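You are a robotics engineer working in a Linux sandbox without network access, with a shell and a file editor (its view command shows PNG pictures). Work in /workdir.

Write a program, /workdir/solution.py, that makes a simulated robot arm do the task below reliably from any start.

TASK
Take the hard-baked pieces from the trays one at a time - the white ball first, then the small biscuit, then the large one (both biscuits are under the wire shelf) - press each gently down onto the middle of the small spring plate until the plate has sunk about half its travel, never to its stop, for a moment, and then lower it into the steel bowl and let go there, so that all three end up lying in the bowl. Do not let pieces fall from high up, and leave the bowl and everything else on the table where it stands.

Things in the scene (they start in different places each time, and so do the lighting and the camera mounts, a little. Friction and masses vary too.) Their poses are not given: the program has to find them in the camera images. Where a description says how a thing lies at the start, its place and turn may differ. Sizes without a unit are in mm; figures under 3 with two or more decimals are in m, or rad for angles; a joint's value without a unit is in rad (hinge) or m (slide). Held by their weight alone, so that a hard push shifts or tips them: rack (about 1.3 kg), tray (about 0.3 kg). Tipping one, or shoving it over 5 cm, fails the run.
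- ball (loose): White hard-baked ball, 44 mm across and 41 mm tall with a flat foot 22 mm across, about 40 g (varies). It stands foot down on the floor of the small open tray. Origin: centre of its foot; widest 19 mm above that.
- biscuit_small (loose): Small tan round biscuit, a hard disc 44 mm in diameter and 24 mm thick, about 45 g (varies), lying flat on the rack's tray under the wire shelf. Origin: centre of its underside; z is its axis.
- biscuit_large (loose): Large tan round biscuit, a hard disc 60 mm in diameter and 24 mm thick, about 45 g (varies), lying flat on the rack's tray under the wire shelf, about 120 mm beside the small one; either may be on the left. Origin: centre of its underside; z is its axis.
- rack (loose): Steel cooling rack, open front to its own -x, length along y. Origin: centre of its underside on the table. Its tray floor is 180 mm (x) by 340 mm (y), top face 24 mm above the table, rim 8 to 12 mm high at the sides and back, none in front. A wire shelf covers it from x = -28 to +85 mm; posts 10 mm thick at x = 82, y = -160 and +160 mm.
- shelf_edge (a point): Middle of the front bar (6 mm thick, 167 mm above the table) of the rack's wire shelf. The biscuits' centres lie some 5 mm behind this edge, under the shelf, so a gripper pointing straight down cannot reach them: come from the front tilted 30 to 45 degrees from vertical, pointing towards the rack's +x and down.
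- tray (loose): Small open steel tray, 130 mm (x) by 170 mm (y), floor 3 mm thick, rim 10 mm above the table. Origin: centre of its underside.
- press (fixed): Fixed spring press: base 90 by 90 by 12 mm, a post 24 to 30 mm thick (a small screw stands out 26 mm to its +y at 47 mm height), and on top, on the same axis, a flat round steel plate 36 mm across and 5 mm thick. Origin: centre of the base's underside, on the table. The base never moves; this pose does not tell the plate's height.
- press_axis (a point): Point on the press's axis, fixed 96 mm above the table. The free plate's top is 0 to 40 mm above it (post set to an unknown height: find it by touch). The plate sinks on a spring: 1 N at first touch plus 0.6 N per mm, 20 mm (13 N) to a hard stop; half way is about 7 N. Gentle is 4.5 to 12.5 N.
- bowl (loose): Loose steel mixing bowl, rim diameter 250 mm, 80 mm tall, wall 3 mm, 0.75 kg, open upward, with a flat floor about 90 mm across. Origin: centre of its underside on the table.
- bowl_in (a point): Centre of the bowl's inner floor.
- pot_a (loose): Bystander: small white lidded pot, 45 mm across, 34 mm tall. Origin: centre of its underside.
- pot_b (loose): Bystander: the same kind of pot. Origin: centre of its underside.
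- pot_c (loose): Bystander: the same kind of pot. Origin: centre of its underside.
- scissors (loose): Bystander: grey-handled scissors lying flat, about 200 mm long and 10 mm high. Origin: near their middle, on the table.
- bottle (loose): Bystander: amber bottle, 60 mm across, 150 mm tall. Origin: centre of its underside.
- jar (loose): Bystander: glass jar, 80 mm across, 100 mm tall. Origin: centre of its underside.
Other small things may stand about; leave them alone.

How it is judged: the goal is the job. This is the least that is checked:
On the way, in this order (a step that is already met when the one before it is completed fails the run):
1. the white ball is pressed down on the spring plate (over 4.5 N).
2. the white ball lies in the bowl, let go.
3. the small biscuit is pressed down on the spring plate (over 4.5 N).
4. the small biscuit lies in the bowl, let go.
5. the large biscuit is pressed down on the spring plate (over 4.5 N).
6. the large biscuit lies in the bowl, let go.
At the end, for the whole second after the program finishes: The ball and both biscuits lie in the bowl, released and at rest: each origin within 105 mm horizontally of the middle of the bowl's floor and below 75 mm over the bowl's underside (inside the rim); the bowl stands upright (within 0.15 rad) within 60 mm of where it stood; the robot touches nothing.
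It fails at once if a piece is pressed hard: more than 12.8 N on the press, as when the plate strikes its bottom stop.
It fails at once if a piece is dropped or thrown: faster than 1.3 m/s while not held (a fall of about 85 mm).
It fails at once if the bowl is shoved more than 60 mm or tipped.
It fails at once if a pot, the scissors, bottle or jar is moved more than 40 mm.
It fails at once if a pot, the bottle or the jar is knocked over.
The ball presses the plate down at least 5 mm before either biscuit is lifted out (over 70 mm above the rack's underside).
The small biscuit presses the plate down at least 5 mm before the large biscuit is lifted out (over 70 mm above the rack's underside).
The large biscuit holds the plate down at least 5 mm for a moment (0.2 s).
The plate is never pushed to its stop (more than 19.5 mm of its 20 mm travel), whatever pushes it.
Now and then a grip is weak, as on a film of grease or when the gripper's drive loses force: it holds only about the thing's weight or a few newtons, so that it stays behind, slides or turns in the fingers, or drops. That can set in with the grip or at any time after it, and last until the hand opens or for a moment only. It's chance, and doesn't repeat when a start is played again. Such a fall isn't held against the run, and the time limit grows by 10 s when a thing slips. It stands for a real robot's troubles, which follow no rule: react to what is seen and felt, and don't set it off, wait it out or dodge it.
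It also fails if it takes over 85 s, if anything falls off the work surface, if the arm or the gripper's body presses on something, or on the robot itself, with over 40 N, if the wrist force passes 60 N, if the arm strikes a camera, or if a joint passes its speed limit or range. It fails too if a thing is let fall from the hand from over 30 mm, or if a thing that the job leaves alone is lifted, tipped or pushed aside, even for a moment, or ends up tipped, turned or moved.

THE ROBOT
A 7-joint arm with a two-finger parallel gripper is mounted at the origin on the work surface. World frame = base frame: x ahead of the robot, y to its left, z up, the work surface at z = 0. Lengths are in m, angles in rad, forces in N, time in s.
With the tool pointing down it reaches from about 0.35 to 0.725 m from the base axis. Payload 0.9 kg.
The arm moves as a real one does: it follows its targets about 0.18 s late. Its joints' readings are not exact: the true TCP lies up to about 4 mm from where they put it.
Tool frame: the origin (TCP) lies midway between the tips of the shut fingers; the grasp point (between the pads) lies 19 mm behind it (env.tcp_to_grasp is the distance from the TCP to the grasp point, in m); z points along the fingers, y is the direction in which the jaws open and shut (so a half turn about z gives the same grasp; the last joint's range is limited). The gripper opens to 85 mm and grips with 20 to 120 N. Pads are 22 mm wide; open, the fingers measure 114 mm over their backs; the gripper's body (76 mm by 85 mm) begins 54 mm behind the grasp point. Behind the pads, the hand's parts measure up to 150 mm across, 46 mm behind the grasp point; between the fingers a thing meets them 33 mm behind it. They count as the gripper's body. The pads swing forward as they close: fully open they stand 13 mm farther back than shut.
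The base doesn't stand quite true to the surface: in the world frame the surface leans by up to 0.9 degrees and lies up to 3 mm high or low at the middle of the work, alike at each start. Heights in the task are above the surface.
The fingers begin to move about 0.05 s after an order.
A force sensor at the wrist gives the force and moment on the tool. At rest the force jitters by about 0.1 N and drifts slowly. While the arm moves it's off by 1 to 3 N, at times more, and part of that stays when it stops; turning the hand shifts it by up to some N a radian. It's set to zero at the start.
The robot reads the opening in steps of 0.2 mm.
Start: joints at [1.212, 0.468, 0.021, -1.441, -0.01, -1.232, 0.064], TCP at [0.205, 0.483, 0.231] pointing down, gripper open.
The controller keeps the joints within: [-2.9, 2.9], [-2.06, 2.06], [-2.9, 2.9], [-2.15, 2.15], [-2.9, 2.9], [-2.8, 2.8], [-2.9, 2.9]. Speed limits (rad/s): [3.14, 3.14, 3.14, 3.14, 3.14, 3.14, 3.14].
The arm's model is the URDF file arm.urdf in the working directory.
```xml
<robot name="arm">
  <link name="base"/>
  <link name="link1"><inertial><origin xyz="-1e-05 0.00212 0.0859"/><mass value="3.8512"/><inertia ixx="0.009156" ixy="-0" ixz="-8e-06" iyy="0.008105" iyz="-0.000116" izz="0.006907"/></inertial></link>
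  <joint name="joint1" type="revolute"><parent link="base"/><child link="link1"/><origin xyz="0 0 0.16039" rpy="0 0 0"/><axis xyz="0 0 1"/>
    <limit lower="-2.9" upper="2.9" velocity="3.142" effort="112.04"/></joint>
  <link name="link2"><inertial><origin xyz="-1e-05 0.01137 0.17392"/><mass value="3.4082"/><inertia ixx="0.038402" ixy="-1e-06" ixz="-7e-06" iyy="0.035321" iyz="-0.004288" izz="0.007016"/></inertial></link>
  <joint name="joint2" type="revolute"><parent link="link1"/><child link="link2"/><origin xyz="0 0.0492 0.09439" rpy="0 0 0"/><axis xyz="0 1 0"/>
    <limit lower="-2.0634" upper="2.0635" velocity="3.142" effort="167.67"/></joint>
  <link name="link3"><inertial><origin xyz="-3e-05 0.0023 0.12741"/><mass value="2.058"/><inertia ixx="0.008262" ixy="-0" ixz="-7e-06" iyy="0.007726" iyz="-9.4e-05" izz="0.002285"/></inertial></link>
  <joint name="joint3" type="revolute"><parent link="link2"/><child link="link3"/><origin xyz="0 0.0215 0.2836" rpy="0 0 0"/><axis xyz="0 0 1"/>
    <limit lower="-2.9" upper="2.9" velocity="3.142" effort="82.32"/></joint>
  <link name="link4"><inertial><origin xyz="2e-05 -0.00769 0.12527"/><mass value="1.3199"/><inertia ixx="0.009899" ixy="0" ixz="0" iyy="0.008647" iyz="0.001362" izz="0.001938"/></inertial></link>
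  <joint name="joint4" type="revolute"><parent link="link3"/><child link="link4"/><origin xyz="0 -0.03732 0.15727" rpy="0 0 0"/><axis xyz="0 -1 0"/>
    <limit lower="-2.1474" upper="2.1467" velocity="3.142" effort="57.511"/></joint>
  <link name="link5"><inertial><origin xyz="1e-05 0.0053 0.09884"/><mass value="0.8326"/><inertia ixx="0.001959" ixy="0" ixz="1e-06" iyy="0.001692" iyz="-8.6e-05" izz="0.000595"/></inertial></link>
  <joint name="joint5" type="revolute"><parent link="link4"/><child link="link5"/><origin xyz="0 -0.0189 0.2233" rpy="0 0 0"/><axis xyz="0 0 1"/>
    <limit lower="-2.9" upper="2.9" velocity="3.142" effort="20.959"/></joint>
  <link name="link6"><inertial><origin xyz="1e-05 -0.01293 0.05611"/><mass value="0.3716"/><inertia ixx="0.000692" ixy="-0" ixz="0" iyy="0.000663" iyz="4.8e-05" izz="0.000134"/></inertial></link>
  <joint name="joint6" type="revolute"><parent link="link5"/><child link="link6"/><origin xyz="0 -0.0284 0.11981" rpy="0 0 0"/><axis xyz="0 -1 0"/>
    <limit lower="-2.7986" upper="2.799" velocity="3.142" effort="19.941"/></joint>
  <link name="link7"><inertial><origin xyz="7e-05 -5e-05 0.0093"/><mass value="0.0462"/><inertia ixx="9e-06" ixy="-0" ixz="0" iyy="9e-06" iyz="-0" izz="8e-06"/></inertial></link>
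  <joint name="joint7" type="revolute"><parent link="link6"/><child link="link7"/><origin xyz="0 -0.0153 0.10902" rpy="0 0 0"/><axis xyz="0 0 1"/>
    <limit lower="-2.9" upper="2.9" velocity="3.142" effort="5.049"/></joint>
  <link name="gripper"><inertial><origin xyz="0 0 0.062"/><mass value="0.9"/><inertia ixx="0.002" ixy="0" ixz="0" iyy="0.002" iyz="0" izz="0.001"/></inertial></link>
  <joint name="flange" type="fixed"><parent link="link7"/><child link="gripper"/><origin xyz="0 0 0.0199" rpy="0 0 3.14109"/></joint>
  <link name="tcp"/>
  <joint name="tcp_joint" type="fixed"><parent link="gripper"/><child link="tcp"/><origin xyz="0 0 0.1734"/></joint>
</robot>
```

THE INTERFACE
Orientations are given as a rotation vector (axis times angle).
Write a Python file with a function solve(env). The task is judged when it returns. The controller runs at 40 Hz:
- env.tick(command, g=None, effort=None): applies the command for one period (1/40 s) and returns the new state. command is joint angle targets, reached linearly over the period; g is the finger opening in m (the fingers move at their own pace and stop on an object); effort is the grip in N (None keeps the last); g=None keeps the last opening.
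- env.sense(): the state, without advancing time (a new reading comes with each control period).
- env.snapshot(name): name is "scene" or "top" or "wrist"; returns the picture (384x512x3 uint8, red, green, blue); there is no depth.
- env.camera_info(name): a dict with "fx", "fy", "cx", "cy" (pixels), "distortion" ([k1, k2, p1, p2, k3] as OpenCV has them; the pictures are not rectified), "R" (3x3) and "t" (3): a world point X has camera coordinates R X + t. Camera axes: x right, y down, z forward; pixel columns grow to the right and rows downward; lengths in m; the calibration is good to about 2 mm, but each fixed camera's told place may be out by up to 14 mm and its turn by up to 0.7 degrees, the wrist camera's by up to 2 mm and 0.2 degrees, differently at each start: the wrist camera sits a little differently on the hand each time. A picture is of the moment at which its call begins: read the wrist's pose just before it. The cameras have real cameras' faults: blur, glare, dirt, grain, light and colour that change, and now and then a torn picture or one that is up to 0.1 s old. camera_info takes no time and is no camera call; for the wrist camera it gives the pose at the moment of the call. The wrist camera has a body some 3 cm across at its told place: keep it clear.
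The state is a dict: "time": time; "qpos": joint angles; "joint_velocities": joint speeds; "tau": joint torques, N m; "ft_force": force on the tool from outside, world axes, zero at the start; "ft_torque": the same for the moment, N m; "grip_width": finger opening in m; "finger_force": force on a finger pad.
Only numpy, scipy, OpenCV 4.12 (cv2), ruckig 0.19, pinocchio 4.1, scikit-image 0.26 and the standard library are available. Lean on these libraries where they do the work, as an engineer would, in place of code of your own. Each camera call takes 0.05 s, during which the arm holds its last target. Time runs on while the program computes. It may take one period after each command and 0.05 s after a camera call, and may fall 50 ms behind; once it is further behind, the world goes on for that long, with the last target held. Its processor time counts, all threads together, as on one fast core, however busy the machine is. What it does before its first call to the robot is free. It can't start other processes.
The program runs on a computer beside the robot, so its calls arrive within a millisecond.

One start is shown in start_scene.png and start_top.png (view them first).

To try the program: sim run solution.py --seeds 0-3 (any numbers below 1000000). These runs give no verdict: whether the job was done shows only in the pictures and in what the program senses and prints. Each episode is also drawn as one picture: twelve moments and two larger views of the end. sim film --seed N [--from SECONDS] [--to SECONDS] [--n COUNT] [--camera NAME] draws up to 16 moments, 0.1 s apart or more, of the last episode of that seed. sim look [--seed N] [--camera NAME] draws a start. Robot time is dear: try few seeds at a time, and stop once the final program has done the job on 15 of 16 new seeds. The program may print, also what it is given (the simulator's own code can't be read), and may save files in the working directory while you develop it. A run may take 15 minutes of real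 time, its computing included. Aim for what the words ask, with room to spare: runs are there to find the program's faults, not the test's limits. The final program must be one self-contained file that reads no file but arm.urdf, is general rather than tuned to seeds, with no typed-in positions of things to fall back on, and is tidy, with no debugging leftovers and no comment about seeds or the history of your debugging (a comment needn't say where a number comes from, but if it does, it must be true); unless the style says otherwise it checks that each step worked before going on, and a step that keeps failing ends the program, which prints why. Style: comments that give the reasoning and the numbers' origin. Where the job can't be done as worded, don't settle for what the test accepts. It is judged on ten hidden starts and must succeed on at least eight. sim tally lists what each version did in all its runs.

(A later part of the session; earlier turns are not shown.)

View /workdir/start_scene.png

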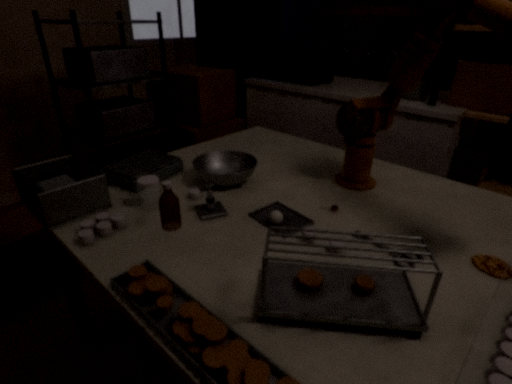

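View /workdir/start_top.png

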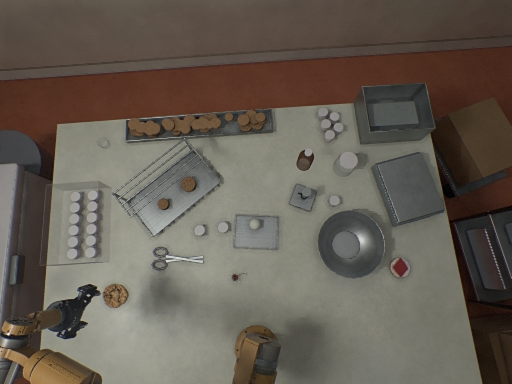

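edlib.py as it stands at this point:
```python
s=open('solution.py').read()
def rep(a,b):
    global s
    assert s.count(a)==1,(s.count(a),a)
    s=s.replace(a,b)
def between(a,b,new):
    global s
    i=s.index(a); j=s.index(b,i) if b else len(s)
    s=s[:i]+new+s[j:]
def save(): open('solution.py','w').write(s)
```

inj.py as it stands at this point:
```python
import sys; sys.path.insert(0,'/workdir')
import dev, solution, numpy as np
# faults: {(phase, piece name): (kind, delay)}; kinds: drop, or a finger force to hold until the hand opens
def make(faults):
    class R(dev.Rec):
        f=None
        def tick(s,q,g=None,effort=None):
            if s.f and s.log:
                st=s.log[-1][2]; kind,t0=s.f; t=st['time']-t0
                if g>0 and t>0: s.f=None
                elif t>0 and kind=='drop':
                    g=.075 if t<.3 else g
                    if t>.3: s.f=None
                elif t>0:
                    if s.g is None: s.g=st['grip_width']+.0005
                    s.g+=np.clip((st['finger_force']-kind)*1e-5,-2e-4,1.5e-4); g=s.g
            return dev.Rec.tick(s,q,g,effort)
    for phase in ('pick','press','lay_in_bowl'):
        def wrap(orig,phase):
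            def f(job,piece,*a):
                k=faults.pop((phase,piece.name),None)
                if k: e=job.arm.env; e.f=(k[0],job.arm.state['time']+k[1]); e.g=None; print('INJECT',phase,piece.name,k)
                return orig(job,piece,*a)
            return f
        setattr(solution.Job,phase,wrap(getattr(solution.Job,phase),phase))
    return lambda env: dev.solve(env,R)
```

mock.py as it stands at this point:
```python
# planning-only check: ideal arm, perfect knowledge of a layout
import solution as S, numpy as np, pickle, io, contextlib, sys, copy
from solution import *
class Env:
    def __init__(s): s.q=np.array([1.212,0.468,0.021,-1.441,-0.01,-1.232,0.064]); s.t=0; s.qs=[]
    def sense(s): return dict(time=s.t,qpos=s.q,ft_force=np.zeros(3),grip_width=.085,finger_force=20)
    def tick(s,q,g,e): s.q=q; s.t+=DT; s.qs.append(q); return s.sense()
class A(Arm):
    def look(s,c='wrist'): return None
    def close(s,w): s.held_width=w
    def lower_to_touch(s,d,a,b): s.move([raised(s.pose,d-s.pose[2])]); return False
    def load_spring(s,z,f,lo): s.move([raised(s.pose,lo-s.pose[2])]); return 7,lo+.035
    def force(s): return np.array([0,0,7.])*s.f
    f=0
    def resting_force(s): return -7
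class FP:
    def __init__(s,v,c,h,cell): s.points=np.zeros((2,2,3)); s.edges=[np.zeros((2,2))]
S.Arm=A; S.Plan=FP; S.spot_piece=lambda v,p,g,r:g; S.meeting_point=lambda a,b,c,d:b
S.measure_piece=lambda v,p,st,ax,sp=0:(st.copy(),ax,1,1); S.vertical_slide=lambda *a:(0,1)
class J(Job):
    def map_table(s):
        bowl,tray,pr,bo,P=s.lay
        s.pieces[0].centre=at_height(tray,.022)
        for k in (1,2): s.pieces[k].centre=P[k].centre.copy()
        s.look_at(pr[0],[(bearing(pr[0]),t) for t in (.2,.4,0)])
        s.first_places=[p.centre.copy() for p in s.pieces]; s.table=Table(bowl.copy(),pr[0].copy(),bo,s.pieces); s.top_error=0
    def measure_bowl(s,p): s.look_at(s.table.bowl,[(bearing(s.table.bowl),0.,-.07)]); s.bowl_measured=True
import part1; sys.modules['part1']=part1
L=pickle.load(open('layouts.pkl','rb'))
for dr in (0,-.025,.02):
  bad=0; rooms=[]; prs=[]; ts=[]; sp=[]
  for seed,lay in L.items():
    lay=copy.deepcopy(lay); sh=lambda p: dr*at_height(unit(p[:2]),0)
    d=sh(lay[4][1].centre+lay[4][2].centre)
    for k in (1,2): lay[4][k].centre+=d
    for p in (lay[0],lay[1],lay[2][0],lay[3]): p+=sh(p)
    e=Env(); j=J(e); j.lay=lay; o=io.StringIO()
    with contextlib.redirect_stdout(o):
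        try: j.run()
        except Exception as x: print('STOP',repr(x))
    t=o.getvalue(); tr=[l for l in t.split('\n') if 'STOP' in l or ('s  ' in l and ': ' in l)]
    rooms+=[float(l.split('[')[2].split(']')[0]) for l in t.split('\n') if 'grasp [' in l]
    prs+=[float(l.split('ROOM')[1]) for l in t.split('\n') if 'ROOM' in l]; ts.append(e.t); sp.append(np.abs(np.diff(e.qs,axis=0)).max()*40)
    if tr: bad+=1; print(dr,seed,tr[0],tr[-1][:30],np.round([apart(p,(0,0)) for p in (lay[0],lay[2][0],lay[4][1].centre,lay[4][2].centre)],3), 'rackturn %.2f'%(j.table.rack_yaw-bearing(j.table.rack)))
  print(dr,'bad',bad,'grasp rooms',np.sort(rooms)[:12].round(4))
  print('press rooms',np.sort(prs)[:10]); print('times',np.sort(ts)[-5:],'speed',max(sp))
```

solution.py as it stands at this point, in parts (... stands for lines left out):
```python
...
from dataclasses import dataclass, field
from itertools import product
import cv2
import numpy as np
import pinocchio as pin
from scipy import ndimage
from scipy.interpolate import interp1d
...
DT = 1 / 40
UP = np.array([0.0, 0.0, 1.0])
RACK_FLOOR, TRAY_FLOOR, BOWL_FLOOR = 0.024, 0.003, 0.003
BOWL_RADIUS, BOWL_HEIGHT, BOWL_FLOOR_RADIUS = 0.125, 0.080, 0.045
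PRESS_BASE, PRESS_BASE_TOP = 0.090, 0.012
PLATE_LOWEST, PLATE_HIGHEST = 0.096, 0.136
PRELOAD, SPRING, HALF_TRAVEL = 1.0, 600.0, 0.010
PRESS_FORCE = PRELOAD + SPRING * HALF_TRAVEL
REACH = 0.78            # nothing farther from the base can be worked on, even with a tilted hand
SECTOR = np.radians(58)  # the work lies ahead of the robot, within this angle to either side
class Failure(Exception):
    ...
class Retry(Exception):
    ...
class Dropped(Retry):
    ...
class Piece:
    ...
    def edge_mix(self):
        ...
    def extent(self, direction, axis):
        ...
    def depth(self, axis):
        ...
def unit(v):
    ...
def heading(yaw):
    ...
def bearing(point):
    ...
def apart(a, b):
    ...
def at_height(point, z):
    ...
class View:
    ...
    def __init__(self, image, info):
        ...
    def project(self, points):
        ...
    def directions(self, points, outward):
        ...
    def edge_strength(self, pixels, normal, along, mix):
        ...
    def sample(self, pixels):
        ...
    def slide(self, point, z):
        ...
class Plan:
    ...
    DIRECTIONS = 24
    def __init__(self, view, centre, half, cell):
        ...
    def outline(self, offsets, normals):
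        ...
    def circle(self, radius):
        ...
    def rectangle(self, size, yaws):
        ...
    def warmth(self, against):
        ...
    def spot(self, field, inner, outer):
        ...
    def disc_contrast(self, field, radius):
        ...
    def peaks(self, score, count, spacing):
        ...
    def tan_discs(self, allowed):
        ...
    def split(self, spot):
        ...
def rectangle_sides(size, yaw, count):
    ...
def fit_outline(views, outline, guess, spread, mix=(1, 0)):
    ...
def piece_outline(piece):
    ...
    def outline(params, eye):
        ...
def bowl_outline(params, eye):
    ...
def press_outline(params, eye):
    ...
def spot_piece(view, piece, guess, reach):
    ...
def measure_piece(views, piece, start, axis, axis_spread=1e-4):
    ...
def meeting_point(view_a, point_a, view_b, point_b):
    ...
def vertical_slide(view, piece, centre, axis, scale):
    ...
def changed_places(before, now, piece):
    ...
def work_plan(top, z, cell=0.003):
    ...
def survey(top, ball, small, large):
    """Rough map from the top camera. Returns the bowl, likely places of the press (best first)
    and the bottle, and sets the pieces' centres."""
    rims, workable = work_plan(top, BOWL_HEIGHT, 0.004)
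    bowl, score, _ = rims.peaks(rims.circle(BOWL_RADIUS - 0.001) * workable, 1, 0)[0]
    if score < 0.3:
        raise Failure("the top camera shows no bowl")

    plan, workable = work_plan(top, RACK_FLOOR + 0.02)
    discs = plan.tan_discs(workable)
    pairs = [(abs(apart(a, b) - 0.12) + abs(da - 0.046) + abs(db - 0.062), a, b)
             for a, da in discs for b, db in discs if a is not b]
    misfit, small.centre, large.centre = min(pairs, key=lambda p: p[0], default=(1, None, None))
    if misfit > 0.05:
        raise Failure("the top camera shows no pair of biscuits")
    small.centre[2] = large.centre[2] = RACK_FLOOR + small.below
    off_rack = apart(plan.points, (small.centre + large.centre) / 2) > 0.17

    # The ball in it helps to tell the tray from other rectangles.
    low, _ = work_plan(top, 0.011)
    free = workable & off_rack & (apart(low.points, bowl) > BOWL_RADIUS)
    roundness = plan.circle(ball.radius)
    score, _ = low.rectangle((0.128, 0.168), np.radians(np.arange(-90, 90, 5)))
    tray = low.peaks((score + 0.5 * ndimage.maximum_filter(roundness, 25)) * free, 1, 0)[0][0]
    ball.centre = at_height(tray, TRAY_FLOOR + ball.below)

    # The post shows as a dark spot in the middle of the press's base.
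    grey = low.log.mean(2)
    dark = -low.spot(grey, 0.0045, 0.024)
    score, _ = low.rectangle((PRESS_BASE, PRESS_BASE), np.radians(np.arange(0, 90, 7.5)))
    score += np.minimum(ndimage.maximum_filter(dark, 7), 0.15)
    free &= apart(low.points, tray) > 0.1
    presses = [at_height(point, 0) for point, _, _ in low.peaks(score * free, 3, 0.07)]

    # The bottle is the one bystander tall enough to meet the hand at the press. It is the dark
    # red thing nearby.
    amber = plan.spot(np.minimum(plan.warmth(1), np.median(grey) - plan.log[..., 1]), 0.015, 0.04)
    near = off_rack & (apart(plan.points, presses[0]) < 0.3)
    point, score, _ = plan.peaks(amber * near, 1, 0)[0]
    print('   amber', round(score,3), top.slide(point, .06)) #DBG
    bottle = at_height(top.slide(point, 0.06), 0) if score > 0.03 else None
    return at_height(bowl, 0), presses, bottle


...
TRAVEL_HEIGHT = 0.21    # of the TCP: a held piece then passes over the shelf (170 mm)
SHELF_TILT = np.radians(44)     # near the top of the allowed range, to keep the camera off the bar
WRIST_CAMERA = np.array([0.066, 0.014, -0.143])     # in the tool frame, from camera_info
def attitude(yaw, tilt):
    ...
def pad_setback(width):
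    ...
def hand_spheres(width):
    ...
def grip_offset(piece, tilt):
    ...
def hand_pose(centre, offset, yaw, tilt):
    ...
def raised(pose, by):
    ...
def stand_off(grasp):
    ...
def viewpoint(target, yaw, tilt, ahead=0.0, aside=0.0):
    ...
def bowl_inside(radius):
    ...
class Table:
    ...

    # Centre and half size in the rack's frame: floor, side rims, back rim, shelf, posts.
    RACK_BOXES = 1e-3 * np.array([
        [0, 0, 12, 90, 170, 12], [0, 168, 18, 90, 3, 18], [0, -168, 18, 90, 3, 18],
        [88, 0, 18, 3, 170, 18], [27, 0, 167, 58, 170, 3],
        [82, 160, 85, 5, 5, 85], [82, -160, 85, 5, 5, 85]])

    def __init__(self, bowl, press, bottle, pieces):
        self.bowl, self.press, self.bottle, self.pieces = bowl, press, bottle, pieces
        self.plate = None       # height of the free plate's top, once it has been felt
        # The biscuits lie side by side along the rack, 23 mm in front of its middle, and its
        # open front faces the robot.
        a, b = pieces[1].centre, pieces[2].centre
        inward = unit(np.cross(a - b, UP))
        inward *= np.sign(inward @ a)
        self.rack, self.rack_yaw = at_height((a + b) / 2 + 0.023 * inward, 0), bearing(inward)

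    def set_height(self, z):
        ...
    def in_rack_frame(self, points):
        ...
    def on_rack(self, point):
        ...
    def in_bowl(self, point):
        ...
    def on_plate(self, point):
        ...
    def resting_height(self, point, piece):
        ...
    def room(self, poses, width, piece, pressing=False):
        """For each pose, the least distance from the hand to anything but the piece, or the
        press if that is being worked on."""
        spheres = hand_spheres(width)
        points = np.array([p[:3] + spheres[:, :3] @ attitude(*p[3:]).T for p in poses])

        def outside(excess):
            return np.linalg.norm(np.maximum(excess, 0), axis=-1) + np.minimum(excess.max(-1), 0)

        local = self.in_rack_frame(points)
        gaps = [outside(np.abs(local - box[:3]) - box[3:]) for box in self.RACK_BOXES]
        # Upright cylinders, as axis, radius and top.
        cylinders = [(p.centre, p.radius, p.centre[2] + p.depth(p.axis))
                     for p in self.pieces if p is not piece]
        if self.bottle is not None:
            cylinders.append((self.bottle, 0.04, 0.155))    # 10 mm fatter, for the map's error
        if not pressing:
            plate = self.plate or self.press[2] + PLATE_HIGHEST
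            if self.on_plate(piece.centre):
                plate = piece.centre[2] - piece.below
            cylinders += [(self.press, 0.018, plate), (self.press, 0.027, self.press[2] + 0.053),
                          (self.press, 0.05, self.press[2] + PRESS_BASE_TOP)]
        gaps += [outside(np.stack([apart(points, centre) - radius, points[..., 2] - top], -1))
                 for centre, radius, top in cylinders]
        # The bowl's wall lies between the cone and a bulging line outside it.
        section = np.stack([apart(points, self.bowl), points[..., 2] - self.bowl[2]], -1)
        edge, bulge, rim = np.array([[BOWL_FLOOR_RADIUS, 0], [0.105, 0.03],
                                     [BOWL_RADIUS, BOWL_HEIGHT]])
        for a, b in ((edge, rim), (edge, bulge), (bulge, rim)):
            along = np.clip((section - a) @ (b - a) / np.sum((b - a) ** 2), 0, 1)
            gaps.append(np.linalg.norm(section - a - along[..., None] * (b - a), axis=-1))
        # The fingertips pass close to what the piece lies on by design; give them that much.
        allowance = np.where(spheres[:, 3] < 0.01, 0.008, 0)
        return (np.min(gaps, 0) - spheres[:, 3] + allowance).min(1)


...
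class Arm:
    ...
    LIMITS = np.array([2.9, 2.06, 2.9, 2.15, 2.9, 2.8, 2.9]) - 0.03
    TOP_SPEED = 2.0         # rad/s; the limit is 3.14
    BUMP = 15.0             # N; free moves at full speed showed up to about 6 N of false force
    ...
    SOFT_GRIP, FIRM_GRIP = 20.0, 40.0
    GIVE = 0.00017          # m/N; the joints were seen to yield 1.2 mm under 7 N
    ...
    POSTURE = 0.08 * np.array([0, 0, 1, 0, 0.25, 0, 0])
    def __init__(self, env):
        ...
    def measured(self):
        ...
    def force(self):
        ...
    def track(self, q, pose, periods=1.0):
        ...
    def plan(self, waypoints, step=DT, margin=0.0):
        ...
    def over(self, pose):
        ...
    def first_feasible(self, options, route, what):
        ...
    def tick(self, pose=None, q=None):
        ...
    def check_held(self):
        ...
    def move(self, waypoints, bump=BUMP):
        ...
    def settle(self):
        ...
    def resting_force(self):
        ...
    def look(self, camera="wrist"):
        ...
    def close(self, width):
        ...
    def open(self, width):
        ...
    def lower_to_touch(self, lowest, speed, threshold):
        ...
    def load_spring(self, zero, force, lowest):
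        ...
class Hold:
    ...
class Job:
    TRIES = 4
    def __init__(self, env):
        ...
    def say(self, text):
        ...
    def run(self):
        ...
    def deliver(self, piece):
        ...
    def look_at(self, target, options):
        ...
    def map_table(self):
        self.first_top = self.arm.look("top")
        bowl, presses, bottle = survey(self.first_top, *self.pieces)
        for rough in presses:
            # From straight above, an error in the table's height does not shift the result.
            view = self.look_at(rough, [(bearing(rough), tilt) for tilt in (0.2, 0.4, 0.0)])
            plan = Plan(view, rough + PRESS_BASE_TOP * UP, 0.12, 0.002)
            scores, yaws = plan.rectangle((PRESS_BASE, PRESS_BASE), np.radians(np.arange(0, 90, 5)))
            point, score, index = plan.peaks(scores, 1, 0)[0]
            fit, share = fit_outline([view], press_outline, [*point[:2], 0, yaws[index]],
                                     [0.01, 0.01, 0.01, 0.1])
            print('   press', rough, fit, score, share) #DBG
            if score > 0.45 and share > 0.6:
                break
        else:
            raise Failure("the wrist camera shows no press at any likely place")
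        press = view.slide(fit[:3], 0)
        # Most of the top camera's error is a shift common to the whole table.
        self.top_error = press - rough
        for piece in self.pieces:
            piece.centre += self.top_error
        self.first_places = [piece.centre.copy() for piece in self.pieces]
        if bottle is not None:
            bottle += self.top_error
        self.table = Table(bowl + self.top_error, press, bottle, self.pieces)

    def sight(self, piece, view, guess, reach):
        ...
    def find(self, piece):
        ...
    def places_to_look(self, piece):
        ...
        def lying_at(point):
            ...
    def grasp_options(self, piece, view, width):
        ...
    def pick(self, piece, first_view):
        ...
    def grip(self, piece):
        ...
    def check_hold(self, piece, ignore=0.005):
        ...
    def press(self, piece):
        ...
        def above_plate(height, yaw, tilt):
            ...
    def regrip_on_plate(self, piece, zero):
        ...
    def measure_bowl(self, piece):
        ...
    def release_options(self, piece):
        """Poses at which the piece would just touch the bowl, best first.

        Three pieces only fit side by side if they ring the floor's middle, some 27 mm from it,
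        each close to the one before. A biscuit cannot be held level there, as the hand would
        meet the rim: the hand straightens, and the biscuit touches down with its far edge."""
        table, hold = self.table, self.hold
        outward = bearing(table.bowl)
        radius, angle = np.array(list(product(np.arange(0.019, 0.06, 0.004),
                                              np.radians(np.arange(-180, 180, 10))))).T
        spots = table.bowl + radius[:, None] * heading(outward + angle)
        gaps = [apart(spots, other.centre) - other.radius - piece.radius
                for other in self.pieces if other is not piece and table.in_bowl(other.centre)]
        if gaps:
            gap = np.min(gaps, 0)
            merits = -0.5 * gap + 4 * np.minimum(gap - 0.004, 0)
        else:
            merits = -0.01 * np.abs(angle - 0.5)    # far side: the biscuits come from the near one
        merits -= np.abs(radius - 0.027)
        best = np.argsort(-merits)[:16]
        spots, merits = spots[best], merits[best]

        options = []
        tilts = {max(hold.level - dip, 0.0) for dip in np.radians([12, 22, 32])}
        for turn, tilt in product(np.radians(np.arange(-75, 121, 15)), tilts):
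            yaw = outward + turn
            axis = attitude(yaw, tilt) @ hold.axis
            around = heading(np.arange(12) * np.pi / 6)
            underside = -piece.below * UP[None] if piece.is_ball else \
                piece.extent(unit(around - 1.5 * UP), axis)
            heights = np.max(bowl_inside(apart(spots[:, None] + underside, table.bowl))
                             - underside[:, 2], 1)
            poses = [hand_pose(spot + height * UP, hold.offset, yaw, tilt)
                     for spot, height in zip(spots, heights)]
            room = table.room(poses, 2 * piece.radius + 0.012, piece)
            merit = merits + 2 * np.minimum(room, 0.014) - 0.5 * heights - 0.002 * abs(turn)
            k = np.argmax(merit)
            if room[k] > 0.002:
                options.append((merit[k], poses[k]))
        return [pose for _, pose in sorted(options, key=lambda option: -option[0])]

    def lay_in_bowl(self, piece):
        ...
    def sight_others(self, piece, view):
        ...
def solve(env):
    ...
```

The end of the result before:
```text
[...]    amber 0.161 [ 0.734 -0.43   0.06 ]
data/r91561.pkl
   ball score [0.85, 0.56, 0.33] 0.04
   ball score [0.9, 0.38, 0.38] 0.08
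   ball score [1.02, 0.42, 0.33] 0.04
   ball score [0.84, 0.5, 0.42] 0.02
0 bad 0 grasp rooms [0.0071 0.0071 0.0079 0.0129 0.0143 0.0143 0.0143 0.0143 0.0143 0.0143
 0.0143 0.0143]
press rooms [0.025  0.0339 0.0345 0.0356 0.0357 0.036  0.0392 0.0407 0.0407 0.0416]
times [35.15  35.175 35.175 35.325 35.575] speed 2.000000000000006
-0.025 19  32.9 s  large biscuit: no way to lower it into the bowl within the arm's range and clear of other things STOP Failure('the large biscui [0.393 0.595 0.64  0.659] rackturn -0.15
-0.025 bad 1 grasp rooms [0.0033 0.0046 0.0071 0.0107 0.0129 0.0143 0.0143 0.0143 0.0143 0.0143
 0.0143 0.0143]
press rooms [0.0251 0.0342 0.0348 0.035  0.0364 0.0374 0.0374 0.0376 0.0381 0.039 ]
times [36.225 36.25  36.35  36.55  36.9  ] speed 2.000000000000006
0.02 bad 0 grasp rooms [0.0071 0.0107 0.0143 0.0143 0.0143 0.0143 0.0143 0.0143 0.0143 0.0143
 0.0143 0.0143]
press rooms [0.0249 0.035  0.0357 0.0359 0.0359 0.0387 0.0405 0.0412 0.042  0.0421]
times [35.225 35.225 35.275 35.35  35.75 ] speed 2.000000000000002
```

```bash
cd /workdir; python - <<'E'
from edlib import *
between("    # The bottle is the one bystander","\n\n# -----",'''    # The bottle is the one bystander tall enough to meet the hand at the press. It is dark red;
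    # other things are a little like that too, and to keep clear of them as well does no harm.
    amber = plan.spot(np.minimum(plan.warmth(1), np.median(grey) - plan.log[..., 1]), 0.015, 0.04)
    near = off_rack & (apart(plan.points, presses[0]) < 0.3)
    bottles = [at_height(top.slide(point, 0.06), 0)
               for point, score, _ in plan.peaks(amber * near, 5, 0.06) if score > 0.06]
    return at_height(bowl, 0), presses, bottles
''')
rep("and the bottle, and sets","and of the bottle, and sets")
rep("bowl, presses, bottle = survey","bowl, presses, bottles = survey")
rep('''        if bottle is not None:
            bottle += self.top_error
        self.table = Table(bowl + self.top_error, press, bottle, self.pieces)''','''        self.table = Table(bowl + self.top_error, press,
                           [bottle + self.top_error for bottle in bottles], self.pieces)''')
rep('''        if self.bottle is not None:
            cylinders.append((self.bottle, 0.04, 0.155))    # 10 mm fatter, for the map's error
''','''        cylinders += [(bottle, 0.04, 0.155) for bottle in self.bottles]     # with the map's error
''')
rep('''bowl, press, bottle, pieces):
        self.bowl, self.press, self.bottle, self.pieces = bowl, press, bottle, pieces''','''bowl, press, bottles, pieces):
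        self.bowl, self.press, self.bottles, self.pieces = bowl, press, bottles, pieces''')
rep("[12, 22, 32]","[12, 22, 32, 44]")
save()
E
python - <<'E'
import sys; sys.path.insert(0,'/workdir')
import os; os.chdir('/workdir')
from solution import *
import pickle
T=pickle.load(open('tops.pkl','rb')); L=pickle.load(open('layouts.pkl','rb'))
for s,(im,info) in T.items():
    P=[Piece('b',.022,.019,True),Piece('s',.022,.012),Piece('l',.03,.012)]
    bowl,pr,bo=survey(View(im,info),*P)
    d=apart(np.array(bo),L[s][3]); ph=[b[:2].round(2) for b,x in zip(bo,d) if x>.05 and b[0]<.82]
    if d.min()>.012 or ph: print(s,d.min().round(3),ph)
    L[s]=(*L[s][:3],np.array(bo),L[s][4])
pickle.dump(L,open('layouts2.pkl','wb'))
E
sed -i "s/layouts.pkl/layouts2.pkl/; s/for p in (lay\[0\],lay\[1\],lay\[2\]\[0\],lay\[3\])/for p in (lay[0],lay[1],lay[2][0],*lay[3])/" mock.py; python mock.py
mk(){ echo "import sys; sys.path.insert(0,'/workdir')
import inj
solve=inj.make($2)" > $1; }
mk iC.py "{('press','ball'):(.35,1.7),('lay_in_bowl','small biscuit'):('drop',0)}"
mk iD.py "{('press','large biscuit'):('drop',1.15),('lay_in_bowl','ball'):('drop',0)}"
sim run iC.py --seeds 106; sim run iD.py --seeds 107
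```

```text
14 0.003 [array([ 0.57, -0.02]), array([ 0.64, -0.12])]
15 0.003 [array([ 0.62, -0.37]), array([ 0.63, -0.25])]
19 0.0 [array([ 0.64, -0.38]), array([ 0.37, -0.33])]
20 0.0 [array([ 0.74, -0.34])]
21 0.004 [array([0.61, 0.16])]
22 0.007 [array([0.58, 0.11]), array([0.81, 0.09])]
23 0.003 [array([ 0.63, -0.4 ]), array([ 0.56, -0.11])]
25 0.003 [array([ 0.6 , -0.37]), array([ 0.79, -0.3 ])]
26 0.045 []
27 0.004 [array([0.82, 0.01]), array([ 0.65, -0.17])]
28 0.003 [array([ 0.67, -0.21]), array([ 0.79, -0.3 ])]
30 0.0 [array([ 0.67, -0.36])]
31 0.003 [array([ 0.45, -0.02]), array([0.44, 0.09])]
33 0.003 [array([0.62, 0.01])]
34 0.05 [array([ 0.7 , -0.42]), array([ 0.6 , -0.36])]
35 0.0 [array([ 0.64, -0.12])]
37 0.003 [array([ 0.56, -0.1 ]), array([0.46, 0.09]), array([ 0.46, -0.01])]
38 0.003 [array([ 0.75, -0.31]), array([ 0.81, -0.3 ]), array([ 0.55, -0.21]), array([ 0.56, -0.34])]
39 0.007 [array([ 0.52, -0.33])]
40 0.004 [array([0.43, 0.17])]
41 0.004 [array([0.82, 0.01]), array([ 0.54, -0.05])]
42 0.007 [array([ 0.79, -0.3 ]), array([ 0.61, -0.35]), array([ 0.6 , -0.19])]
44 0.004 [array([0.7 , 0.21]), array([0.66, 0.14])]
45 0.0 [array([0.43, 0.14])]
46 0.0 [array([ 0.54, -0.07]), array([ 0.67, -0.08]), array([ 0.59, -0.07])]
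47 0.004 [array([0.66, 0.03])]
51 0.003 [array([0.64, 0.06]), array([ 0.6 , -0.07])]
52 0.008 [array([ 0.62, -0.47]), array([ 0.68, -0.34])]
53 0.004 [array([ 0.66, -0.36]), array([ 0.42, -0.34]), array([ 0.62, -0.14])]
58 0.003 [array([ 0.41, -0.06]), array([ 0.49, -0.06])]
60 0.004 [array([ 0.48, -0.26])]
61 0.004 [array([0.7 , 0.09])]
62 0.003 [array([ 0.62, -0.09]), array([ 0.38, -0.12])]
63 0.007 [array([ 0.75, -0.35])]
65 0.0 [array([ 0.8 , -0.29]), array([ 0.75, -0.37])]
66 0.039 [array([ 0.36, -0.13]), array([ 0.38, -0.02]), array([0.53, 0.04])]
69 0.004 [array([ 0.64, -0.2 ]), array([ 0.62, -0.35]), array([ 0.8 , -0.29])]
0 14   5.9 s  ball: no way to hold it on the plate within the arm's range and clear of other things STOP Failure('the ball failed  [0.477 0.612 0.693 0.658] rackturn 0.29
0 19  31.4 s  large biscuit: no way to lower it into the bowl within the arm's range and clear of other things STOP Failure('the large biscui [0.418 0.62  0.665 0.684] rackturn -0.15
0 23  17.4 s  small biscuit: no way to hold it on the plate within the arm's range and clear of other things STOP Failure('the small biscui [0.497 0.626 0.684 0.679] rackturn -0.04
0 31   2.9 s  ball: no way to grasp it within the arm's range and clear of other things STOP Failure('the ball failed  [0.606 0.712 0.638 0.67 ] rackturn 0.25
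0 33  17.9 s  small biscuit: no way to hold it on the plate within the arm's range and clear of other things STOP Failure('the small biscui [0.59  0.668 0.619 0.649] rackturn 0.24
0 37   2.5 s  ball: no way to grasp it within the arm's range and clear of other things STOP Failure('the ball failed  [0.61  0.579 0.671 0.704] rackturn 0.27
0 39   9.2 s  ball: no way to lower it into the bowl within the arm's range and clear of other things STOP Failure('the ball failed  [0.553 0.641 0.702 0.685] rackturn 0.14
0 41  17.0 s  small biscuit: no way to hold it on the plate within the arm's range and clear of other things STOP Failure('the small biscui [0.558 0.607 0.713 0.671] rackturn 0.33
0 46   5.7 s  ball: no way to hold it on the plate within the arm's range and clear of other things STOP Failure('the ball failed  [0.575 0.572 0.671 0.704] rackturn 0.26
0 51   6.0 s  ball: no way to hold it on the plate within the arm's range and clear of other things STOP Failure('the ball failed  [0.496 0.629 0.66  0.634] rackturn 0.20
0 53   6.6 s  ball: no way to hold it on the plate within the arm's range and clear of other things STOP Failure('the ball failed  [0.459 0.656 0.707 0.663] rackturn 0.36
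0 62   7.4 s  ball: no way to hold it on the plate within the arm's range and clear of other things STOP Failure('the ball failed  [0.526 0.667 0.631 0.613] rackturn 0.15
0 66   2.4 s  ball: no way to grasp it within the arm's range and clear of other things STOP Failure('the ball failed  [0.614 0.564 0.679 0.652] rackturn 0.21
0 bad 13 grasp rooms [0.0071 0.0071 0.0079 0.0113 0.012  0.0123 0.0129 0.0143 0.0143 0.0143
 0.0143 0.0143]
press rooms [0.0012 0.0012 0.0026 0.0072 0.0084 0.015  0.0163 0.0177 0.0178 0.0236]
times [36.3   36.425 36.425 36.45  36.575] speed 2.000000000000006
-0.025 14   5.8 s  ball: no way to hold it on the plate within the arm's range and clear of other things STOP Failure('the ball failed  [0.452 0.587 0.668 0.633] rackturn 0.29
-0.025 19  22.8 s  small biscuit: no way to lower it into the bowl within the arm's range and clear of other things STOP Failure('the small biscui [0.393 0.595 0.64  0.659] rackturn -0.15
-0.025 23  17.5 s  small biscuit: no way to hold it on the plate within the arm's range and clear of other things STOP Failure('the small biscui [0.472 0.601 0.659 0.654] rackturn -0.04
-0.025 31   2.9 s  ball: no way to grasp it within the arm's range and clear of other things STOP Failure('the ball failed  [0.581 0.687 0.614 0.645] rackturn 0.25
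-0.025 33  17.9 s  small biscuit: no way to hold it on the plate within the arm's range and clear of other things STOP Failure('the small biscui [0.565 0.643 0.594 0.624] rackturn 0.24
-0.025 37   2.6 s  ball: no way to grasp it within the arm's range and clear of other things STOP Failure('the ball failed  [0.585 0.554 0.646 0.679] rackturn 0.27
-0.025 39   9.2 s  ball: no way to lower it into the bowl within the arm's range and clear of other things STOP Failure('the ball failed  [0.528 0.616 0.677 0.66 ] rackturn 0.14
-0.025 41   7.0 s  ball: no way to hold it on the plate within the arm's range and clear of other things STOP Failure('the ball failed  [0.533 0.582 0.689 0.647] rackturn 0.33
-0.025 46   6.5 s  ball: no way to hold it on the plate within the arm's range and clear of other things STOP Failure('the ball failed  [0.55  0.547 0.646 0.679] rackturn 0.26
-0.025 51   6.0 s  ball: no way to hold it on the plate within the arm's range and clear of other things STOP Failure('the ball failed  [0.471 0.604 0.635 0.609] rackturn 0.20
-0.025 53   6.9 s  ball: no way to hold it on the plate within the arm's range and clear of other things STOP Failure('the ball failed  [0.434 0.631 0.682 0.638] rackturn 0.35
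-0.025 62   7.4 s  ball: no way to hold it on the plate within the arm's range and clear of other things STOP Failure('the ball failed  [0.501 0.642 0.607 0.588] rackturn 0.15
-0.025 66   2.4 s  ball: no way to grasp it within the arm's range and clear of other things STOP Failure('the ball failed  [0.589 0.539 0.654 0.627] rackturn 0.21
-0.025 bad 13 grasp rooms [0.0033 0.0036 0.0043 0.0046 0.0065 0.0071 0.0098 0.0129 0.0143 0.0143
 0.0143 0.0143]
press rooms [0.0003 0.0012 0.0012 0.0137 0.0205 0.0262 0.0271 0.03   0.0305 0.0326]
times [36.8   37.075 37.125 37.2   38.2  ] speed 2.000000000000006
0.02 14   5.9 s  ball: no way to hold it on the plate within the arm's range and clear of other things STOP Failure('the ball failed  [0.497 0.632 0.713 0.678] rackturn 0.29
0.02 23  17.5 s  small biscuit: no way to hold it on the plate within the arm's range and clear of other things STOP Failure('the small biscui [0.517 0.646 0.704 0.699] rackturn -0.04
0.02 31   2.9 s  ball: no way to grasp it within the arm's range and clear of other things STOP Failure('the ball failed  [0.626 0.732 0.658 0.69 ] rackturn 0.25
0.02 33  18.0 s  small biscuit: no way to hold it on the plate within the arm's range and clear of other things STOP Failure('the small biscui [0.61  0.688 0.639 0.669] rackturn 0.24
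0.02 37   2.6 s  ball: no way to grasp it within the arm's range and clear of other things STOP Failure('the ball failed  [0.63  0.599 0.691 0.724] rackturn 0.27
0.02 39   9.3 s  ball: no way to lower it into the bowl within the arm's range and clear of other things STOP Failure('the ball failed  [0.573 0.661 0.722 0.704] rackturn 0.14
0.02 41  17.1 s  small biscuit: no way to hold it on the plate within the arm's range and clear of other things STOP Failure('the small biscui [0.578 0.627 0.733 0.691] rackturn 0.33
0.02 46   5.8 s  ball: no way to hold it on the plate within the arm's range and clear of other things STOP Failure('the ball failed  [0.595 0.592 0.691 0.724] rackturn 0.26
0.02 51   6.0 s  ball: no way to hold it on the plate within the arm's range and clear of other things STOP Failure('the ball failed  [0.516 0.649 0.68  0.654] rackturn 0.20
0.02 53   6.1 s  ball: no way to hold it on the plate within the arm's range and clear of other things STOP Failure('the ball failed  [0.479 0.676 0.727 0.683] rackturn 0.36
0.02 62   7.4 s  ball: no way to hold it on the plate within the arm's range and clear of other things STOP Failure('the ball failed  [0.546 0.687 0.651 0.633] rackturn 0.15
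0.02 66   2.4 s  ball: no way to grasp it within the arm's range and clear of other things STOP Failure('the ball failed  [0.634 0.584 0.699 0.672] rackturn 0.22
0.02 bad 12 grasp rooms [0.0071 0.0107 0.0139 0.0143 0.0143 0.0143 0.0143 0.0143 0.0143 0.0143
 0.0143 0.0143]
press rooms [0.0012 0.0012 0.0025 0.0083 0.0089 0.0162 0.0185 0.0192 0.0199 0.0261]
times [36.3   36.3   36.375 36.475 37.35 ] speed 2.000000000000006
seed 106: ran (59.14 s, 0.24 s of it while the program computed)
  peaks (forces smoothed over 0.04 s; joint_speed as a share of its limit): {'wrist_N': 14.32, 'joint_speed': 0.59}
  printed:
       press [ 0.671 -0.114  0.   ] [ 0.6654 -0.1047 -0.0119  1.1664] 0.8048703074455261 1.0
       ball score [1.03, 0.3, 0.27] 0.05
       fit ball 1 [ 0.4346 -0.0618  0.022   0.9719] 1.0
       grasp [ 0.4346 -0.0618  0.0102 -0.1414  0.    ] [0.0807] rack yaw 0.8266350207965947
       ball score [0.85, 0.27, 0.2] 0.12
       fit ball 2 [ 0.4359 -0.06    0.0274  0.967 ] 1.0
       closed 0.04246 18.983971842681058 [-0.3404  0.508  14.2306]
       fit ball 1 [ 0.4373 -0.0598  0.0278  0.9719] 0.75
       hand [ 0.0011 -0.0003  0.    ]
      8.4 s  picked up the ball
    INJECT press ball (0.35, 1.7)
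       press yaw -0.15637315531270468 0.0 ROOM 0.0868
       slide -0.001 0.73 0.41
       slide 0.019 0.82 0.43
     13.7 s  the ball has slid +19 mm in the fingers
     13.7 s  the grip on the ball gave way (0.8 N); gripping it anew
       slide 0.0 0.82 0.46
       closed 0.04246 21.01175409683492 [ 1.464  -0.4906  0.2982]
       fit ball 1 [ 0.6661 -0.1045  0.1194  0.9805] 0.9
       hand [ 0.0006 -0.0005 -0.    ]
       slide 0.0 0.72 0.49
     17.5 s  pressed the ball with 6.6 N; the plate stands at 100 mm
       bowl [ 0.4965 -0.3269  0.0054] [ 0.4984 -0.3289 -0.0029] 0.7361111111111112
       release [ 0.5254 -0.3306  0.0156 -0.0598  0.    ] [0.0138] True -0.0007
       ball score [0.79, 0.38, 0.26] 0.11
       fit ball 1 [ 0.5258 -0.3293  0.0304  0.9616] 1.0
     24.9 s  the ball lies in the bowl
       discs [0.0029]
       fit small biscuit 1 [0.629  0.2025 0.0414 0.9008] 1.0
       grasp [0.6369 0.209  0.0408 0.687  0.7679] [0.0168] rack yaw 0.8266350207965947
       discs [0.0018]
       fit small biscuit 2 [0.6303 0.2033 0.0425 0.9304] 0.62
       closed 0.042074 20.03526693675667 [-0.2321 -0.6555  2.713 ]
       fit small biscuit 1 [0.631  0.2041 0.0428 0.9389] 0.85
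       hand [ 0.0006 -0.0002  0.0006]
     31.6 s  picked up the small biscuit
       press yaw 0.018159769886728266 0.767944870877505 ROOM 0.0929
       slide 0.001 0.73 0.34
       slide 0.001 0.75 0.32
     35.1 s  pressed the small biscuit with 6.8 N; the plate stands at 101 mm
    INJECT lay_in_bowl small biscuit ('drop', 0)
       release [ 0.4901 -0.3124  0.0233 -0.5834  0.384 ] [0.0154] True -0.0012
       discs [0.0036]
       fit small biscuit 1 [ 0.4856 -0.3103  0.0234  0.9539] 1.0
       ball score [0.77, 0.34, 0.27] 0.05
       fit ball 1 [ 0.5279 -0.3308  0.0304  0.955 ] 1.0
     41.2 s  the small biscuit lies in the bowl
       discs [0.0032]
       fit large biscuit 1 [0.5389 0.2841 0.0414 0.9208] 1.0
       grasp [0.5493 0.2905 0.0388 0.5474 0.7679] [0.016] rack yaw 0.8266350207965947
       discs [0.0021]
       fit large biscuit 2 [0.54   0.2845 0.0433 0.9369] 0.73
       closed 0.057707 20.790044073946774 [-0.5054 -0.1059  4.3359]
       fit large biscuit 1 [0.5403 0.2849 0.0439 0.9382] 0.85
       hand [-0.     -0.0001 -0.    ]
     48.1 s  picked up the large biscuit
       press yaw 0.018159769886728266 0.767944870877505 ROOM 0.089
       slide 0.0 0.55 0.27
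       slide 0.0 0.56 0.26
     52.0 s  pressed the large biscuit with 6.8 N; the plate stands at 103 mm
       release [ 0.4797 -0.3574  0.0258  0.9874  0.2094] [0.0143] True 0.0029
       discs [0.0001, 0.019]
       fit large biscuit 1 [ 0.4729 -0.3656  0.0234  0.9999] 0.98
       ball score [0.87, 0.42, 0.22] 0.03
       fit ball 1 [ 0.5282 -0.3313  0.0304  0.9764] 0.96
       discs [0.016, 0.0031]
       fit small biscuit 1 [ 0.4858 -0.3107  0.0234  0.9534] 1.0
     57.6 s  the large biscuit lies in the bowl
     57.6 s  all three pieces were pressed and lie in the bowl
    data/r11315.pkl
seed 106 drawn, picture: /workdir/pics/film_16_106.png
1 run
seed 107: ran (69.12 s, 0.29 s of it while the program computed)
  peaks (forces smoothed over 0.04 s; joint_speed as a share of its limit): {'wrist_N': 8.61, 'joint_speed': 0.59}
  printed:
       press [ 0.644 -0.105  0.   ] [ 0.6312 -0.0937 -0.0124  0.0523] 0.7344172596931458 1.0
       ball score [1.1, 0.51, 0.34] 0.09
       fit ball 1 [ 0.4539 -0.0275  0.022   0.9707] 1.0
       grasp [ 0.4536 -0.022   0.0144  1.615   0.384 ] [0.0205] rack yaw 0.9163099756553211
       ball score [0.83, 0.55, 0.21] 0.14
       fit ball 2 [ 0.4555 -0.0301  0.0291  0.9452] 0.83
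       closed 0.042267 19.316420629620552 [-1.3089  0.3302  7.4955]
       fit ball 1 [ 0.456  -0.0295  0.0294  0.946 ] 0.96
       hand [0.0005 0.0003 0.0002]
      9.1 s  picked up the ball
       press yaw 0.02671499147998785 0.3839724354387525 ROOM 0.099
       slide 0.0 0.72 0.48
       slide 0.0 0.71 0.49
     13.1 s  pressed the ball with 6.8 N; the plate stands at 137 mm
    INJECT lay_in_bowl ball ('drop', 0)
     13.7 s  ball: it left the fingers
       ball score [0.82, 0.0, 0.0] 0.06
       fit ball 1 [ 0.6319 -0.0954  0.1564  0.9623] 0.94
       grasp [ 0.6319 -0.0954  0.1446 -0.848   0.    ] [0.0309] rack yaw 0.9163099756553211
       ball score [0.89, 0.33, 0.19] 0.06
       fit ball 2 [ 0.6315 -0.0937  0.1511  0.9869] 0.9
       closed 0.04246 20.48796998220496 [-1.6587  0.8864  0.4595]
       fit ball 1 [ 0.6324 -0.0938  0.1512  0.9902] 0.92
       hand [ 0.0006 -0.0004  0.    ]
     18.9 s  picked up the ball
       bowl [ 0.4136 -0.2491  0.0071] [ 0.42   -0.2432 -0.0053] 0.75
       release [ 0.447  -0.2432  0.0173 -0.0012  0.    ] [0.0138] True -0.0055
       ball score [0.74, 0.71, 0.68] 0.13
       fit ball 1 [ 0.4497 -0.2427  0.0321  0.9417] 1.0
     26.2 s  the ball lies in the bowl
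       discs [0.0002]
       fit small biscuit 1 [0.5347 0.311  0.0431 0.9203] 1.0
       grasp [0.542  0.3182 0.0425 0.7767 0.7679] [0.0168] rack yaw 0.9163099756553211
       discs [0.0029]
       fit small biscuit 2 [0.5361 0.3123 0.0433 0.9197] 0.9
       closed 0.041881 19.912413340061903 [-0.6013 -0.5379  2.2545]
       fit small biscuit 1 [0.5377 0.3129 0.0439 0.9172] 0.88
       hand [0.0009 0.0006 0.0008]
     32.9 s  picked up the small biscuit
       press yaw 0.02671499147998785 0.767944870877505 ROOM 0.0961
       slide 0.0 0.64 0.26
       slide 0.0 0.61 0.28
     36.6 s  pressed the small biscuit with 6.8 N; the plate stands at 137 mm
       release [ 0.4138 -0.224   0.026  -0.5248  0.2094] [0.0149] True -0.0003
       discs [0.0032]
       fit small biscuit 1 [ 0.4029 -0.2186  0.0251  0.9368] 1.0
       ball score [1.02, 0.51, 0.49] 0.14
       fit ball 1 [ 0.4469 -0.2424  0.0321  0.9476] 0.96
     42.4 s  the small biscuit lies in the bowl
       discs [0.0]
       fit large biscuit 1 [0.6356 0.2326 0.0431 0.939 ] 1.0
       grasp [0.6443 0.2412 0.0405 0.7767 0.7679] [0.0151] rack yaw 0.9163099756553211
       discs [0.0028]
       fit large biscuit 2 [0.6369 0.2342 0.042  0.9426] 0.94
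       closed 0.058093 20.42077618651092 [-1.3365 -0.6905  4.4044]
       fit large biscuit 1 [0.6386 0.2354 0.0425 0.9525] 0.77
       hand [0.0011 0.0003 0.0011]
     49.2 s  picked up the large biscuit
    INJECT press large biscuit ('drop', 1.15)
       press yaw 0.02671499147998785 0.767944870877505 ROOM 0.0953
     51.0 s  large biscuit: it left the fingers
       discs [0.0011]
       fit large biscuit 1 [ 0.6346 -0.1021  0.1493  0.9288] 1.0
       grasp [ 0.6346 -0.1021  0.1377  0.5386  0.    ] [0.0305] rack yaw 0.9163099756553211
       discs [0.0024]
       fit large biscuit 2 [ 0.6326 -0.1047  0.1429  0.9631] 0.88
       closed 0.058479 21.388445442598822 [-0.2225 -0.2322  0.1176]
       fit large biscuit 1 [ 0.6322 -0.1045  0.143   0.9675] 0.83
       hand [-0.0004 -0.0005 -0.    ]
     56.9 s  picked up the large biscuit
       press yaw -0.1478179337194451 0.0 ROOM 0.0951
       slide -0.002 0.65 0.21
       slide -0.002 0.65 0.23
     60.5 s  pressed the large biscuit with 6.7 N; the plate stands at 131 mm
       release [ 0.4024 -0.2735  0.0306  1.046   0.    ] [0.0182] False -0.012
       discs [0.0025, 0.0193, 0.0024, 0.0192]
       fit large biscuit 1 [ 0.4042 -0.2682  0.0251  0.9434] 0.96
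       ball score [1.1, 0.64, 0.4] 0.12
       fit ball 1 [ 0.447  -0.2407  0.0321  0.961 ] 0.98
       discs [0.0133, 0.0032, 0.0135, 0.003]
       fit small biscuit 1 [ 0.4026 -0.2169  0.0251  0.9397] 0.96
     67.6 s  the large biscuit lies in the bowl
     67.6 s  all three pieces were pressed and lie in the bowl
    data/r48089.pkl
seed 107 drawn, picture: /workdir/pics/film_17_107.png
1 run
```

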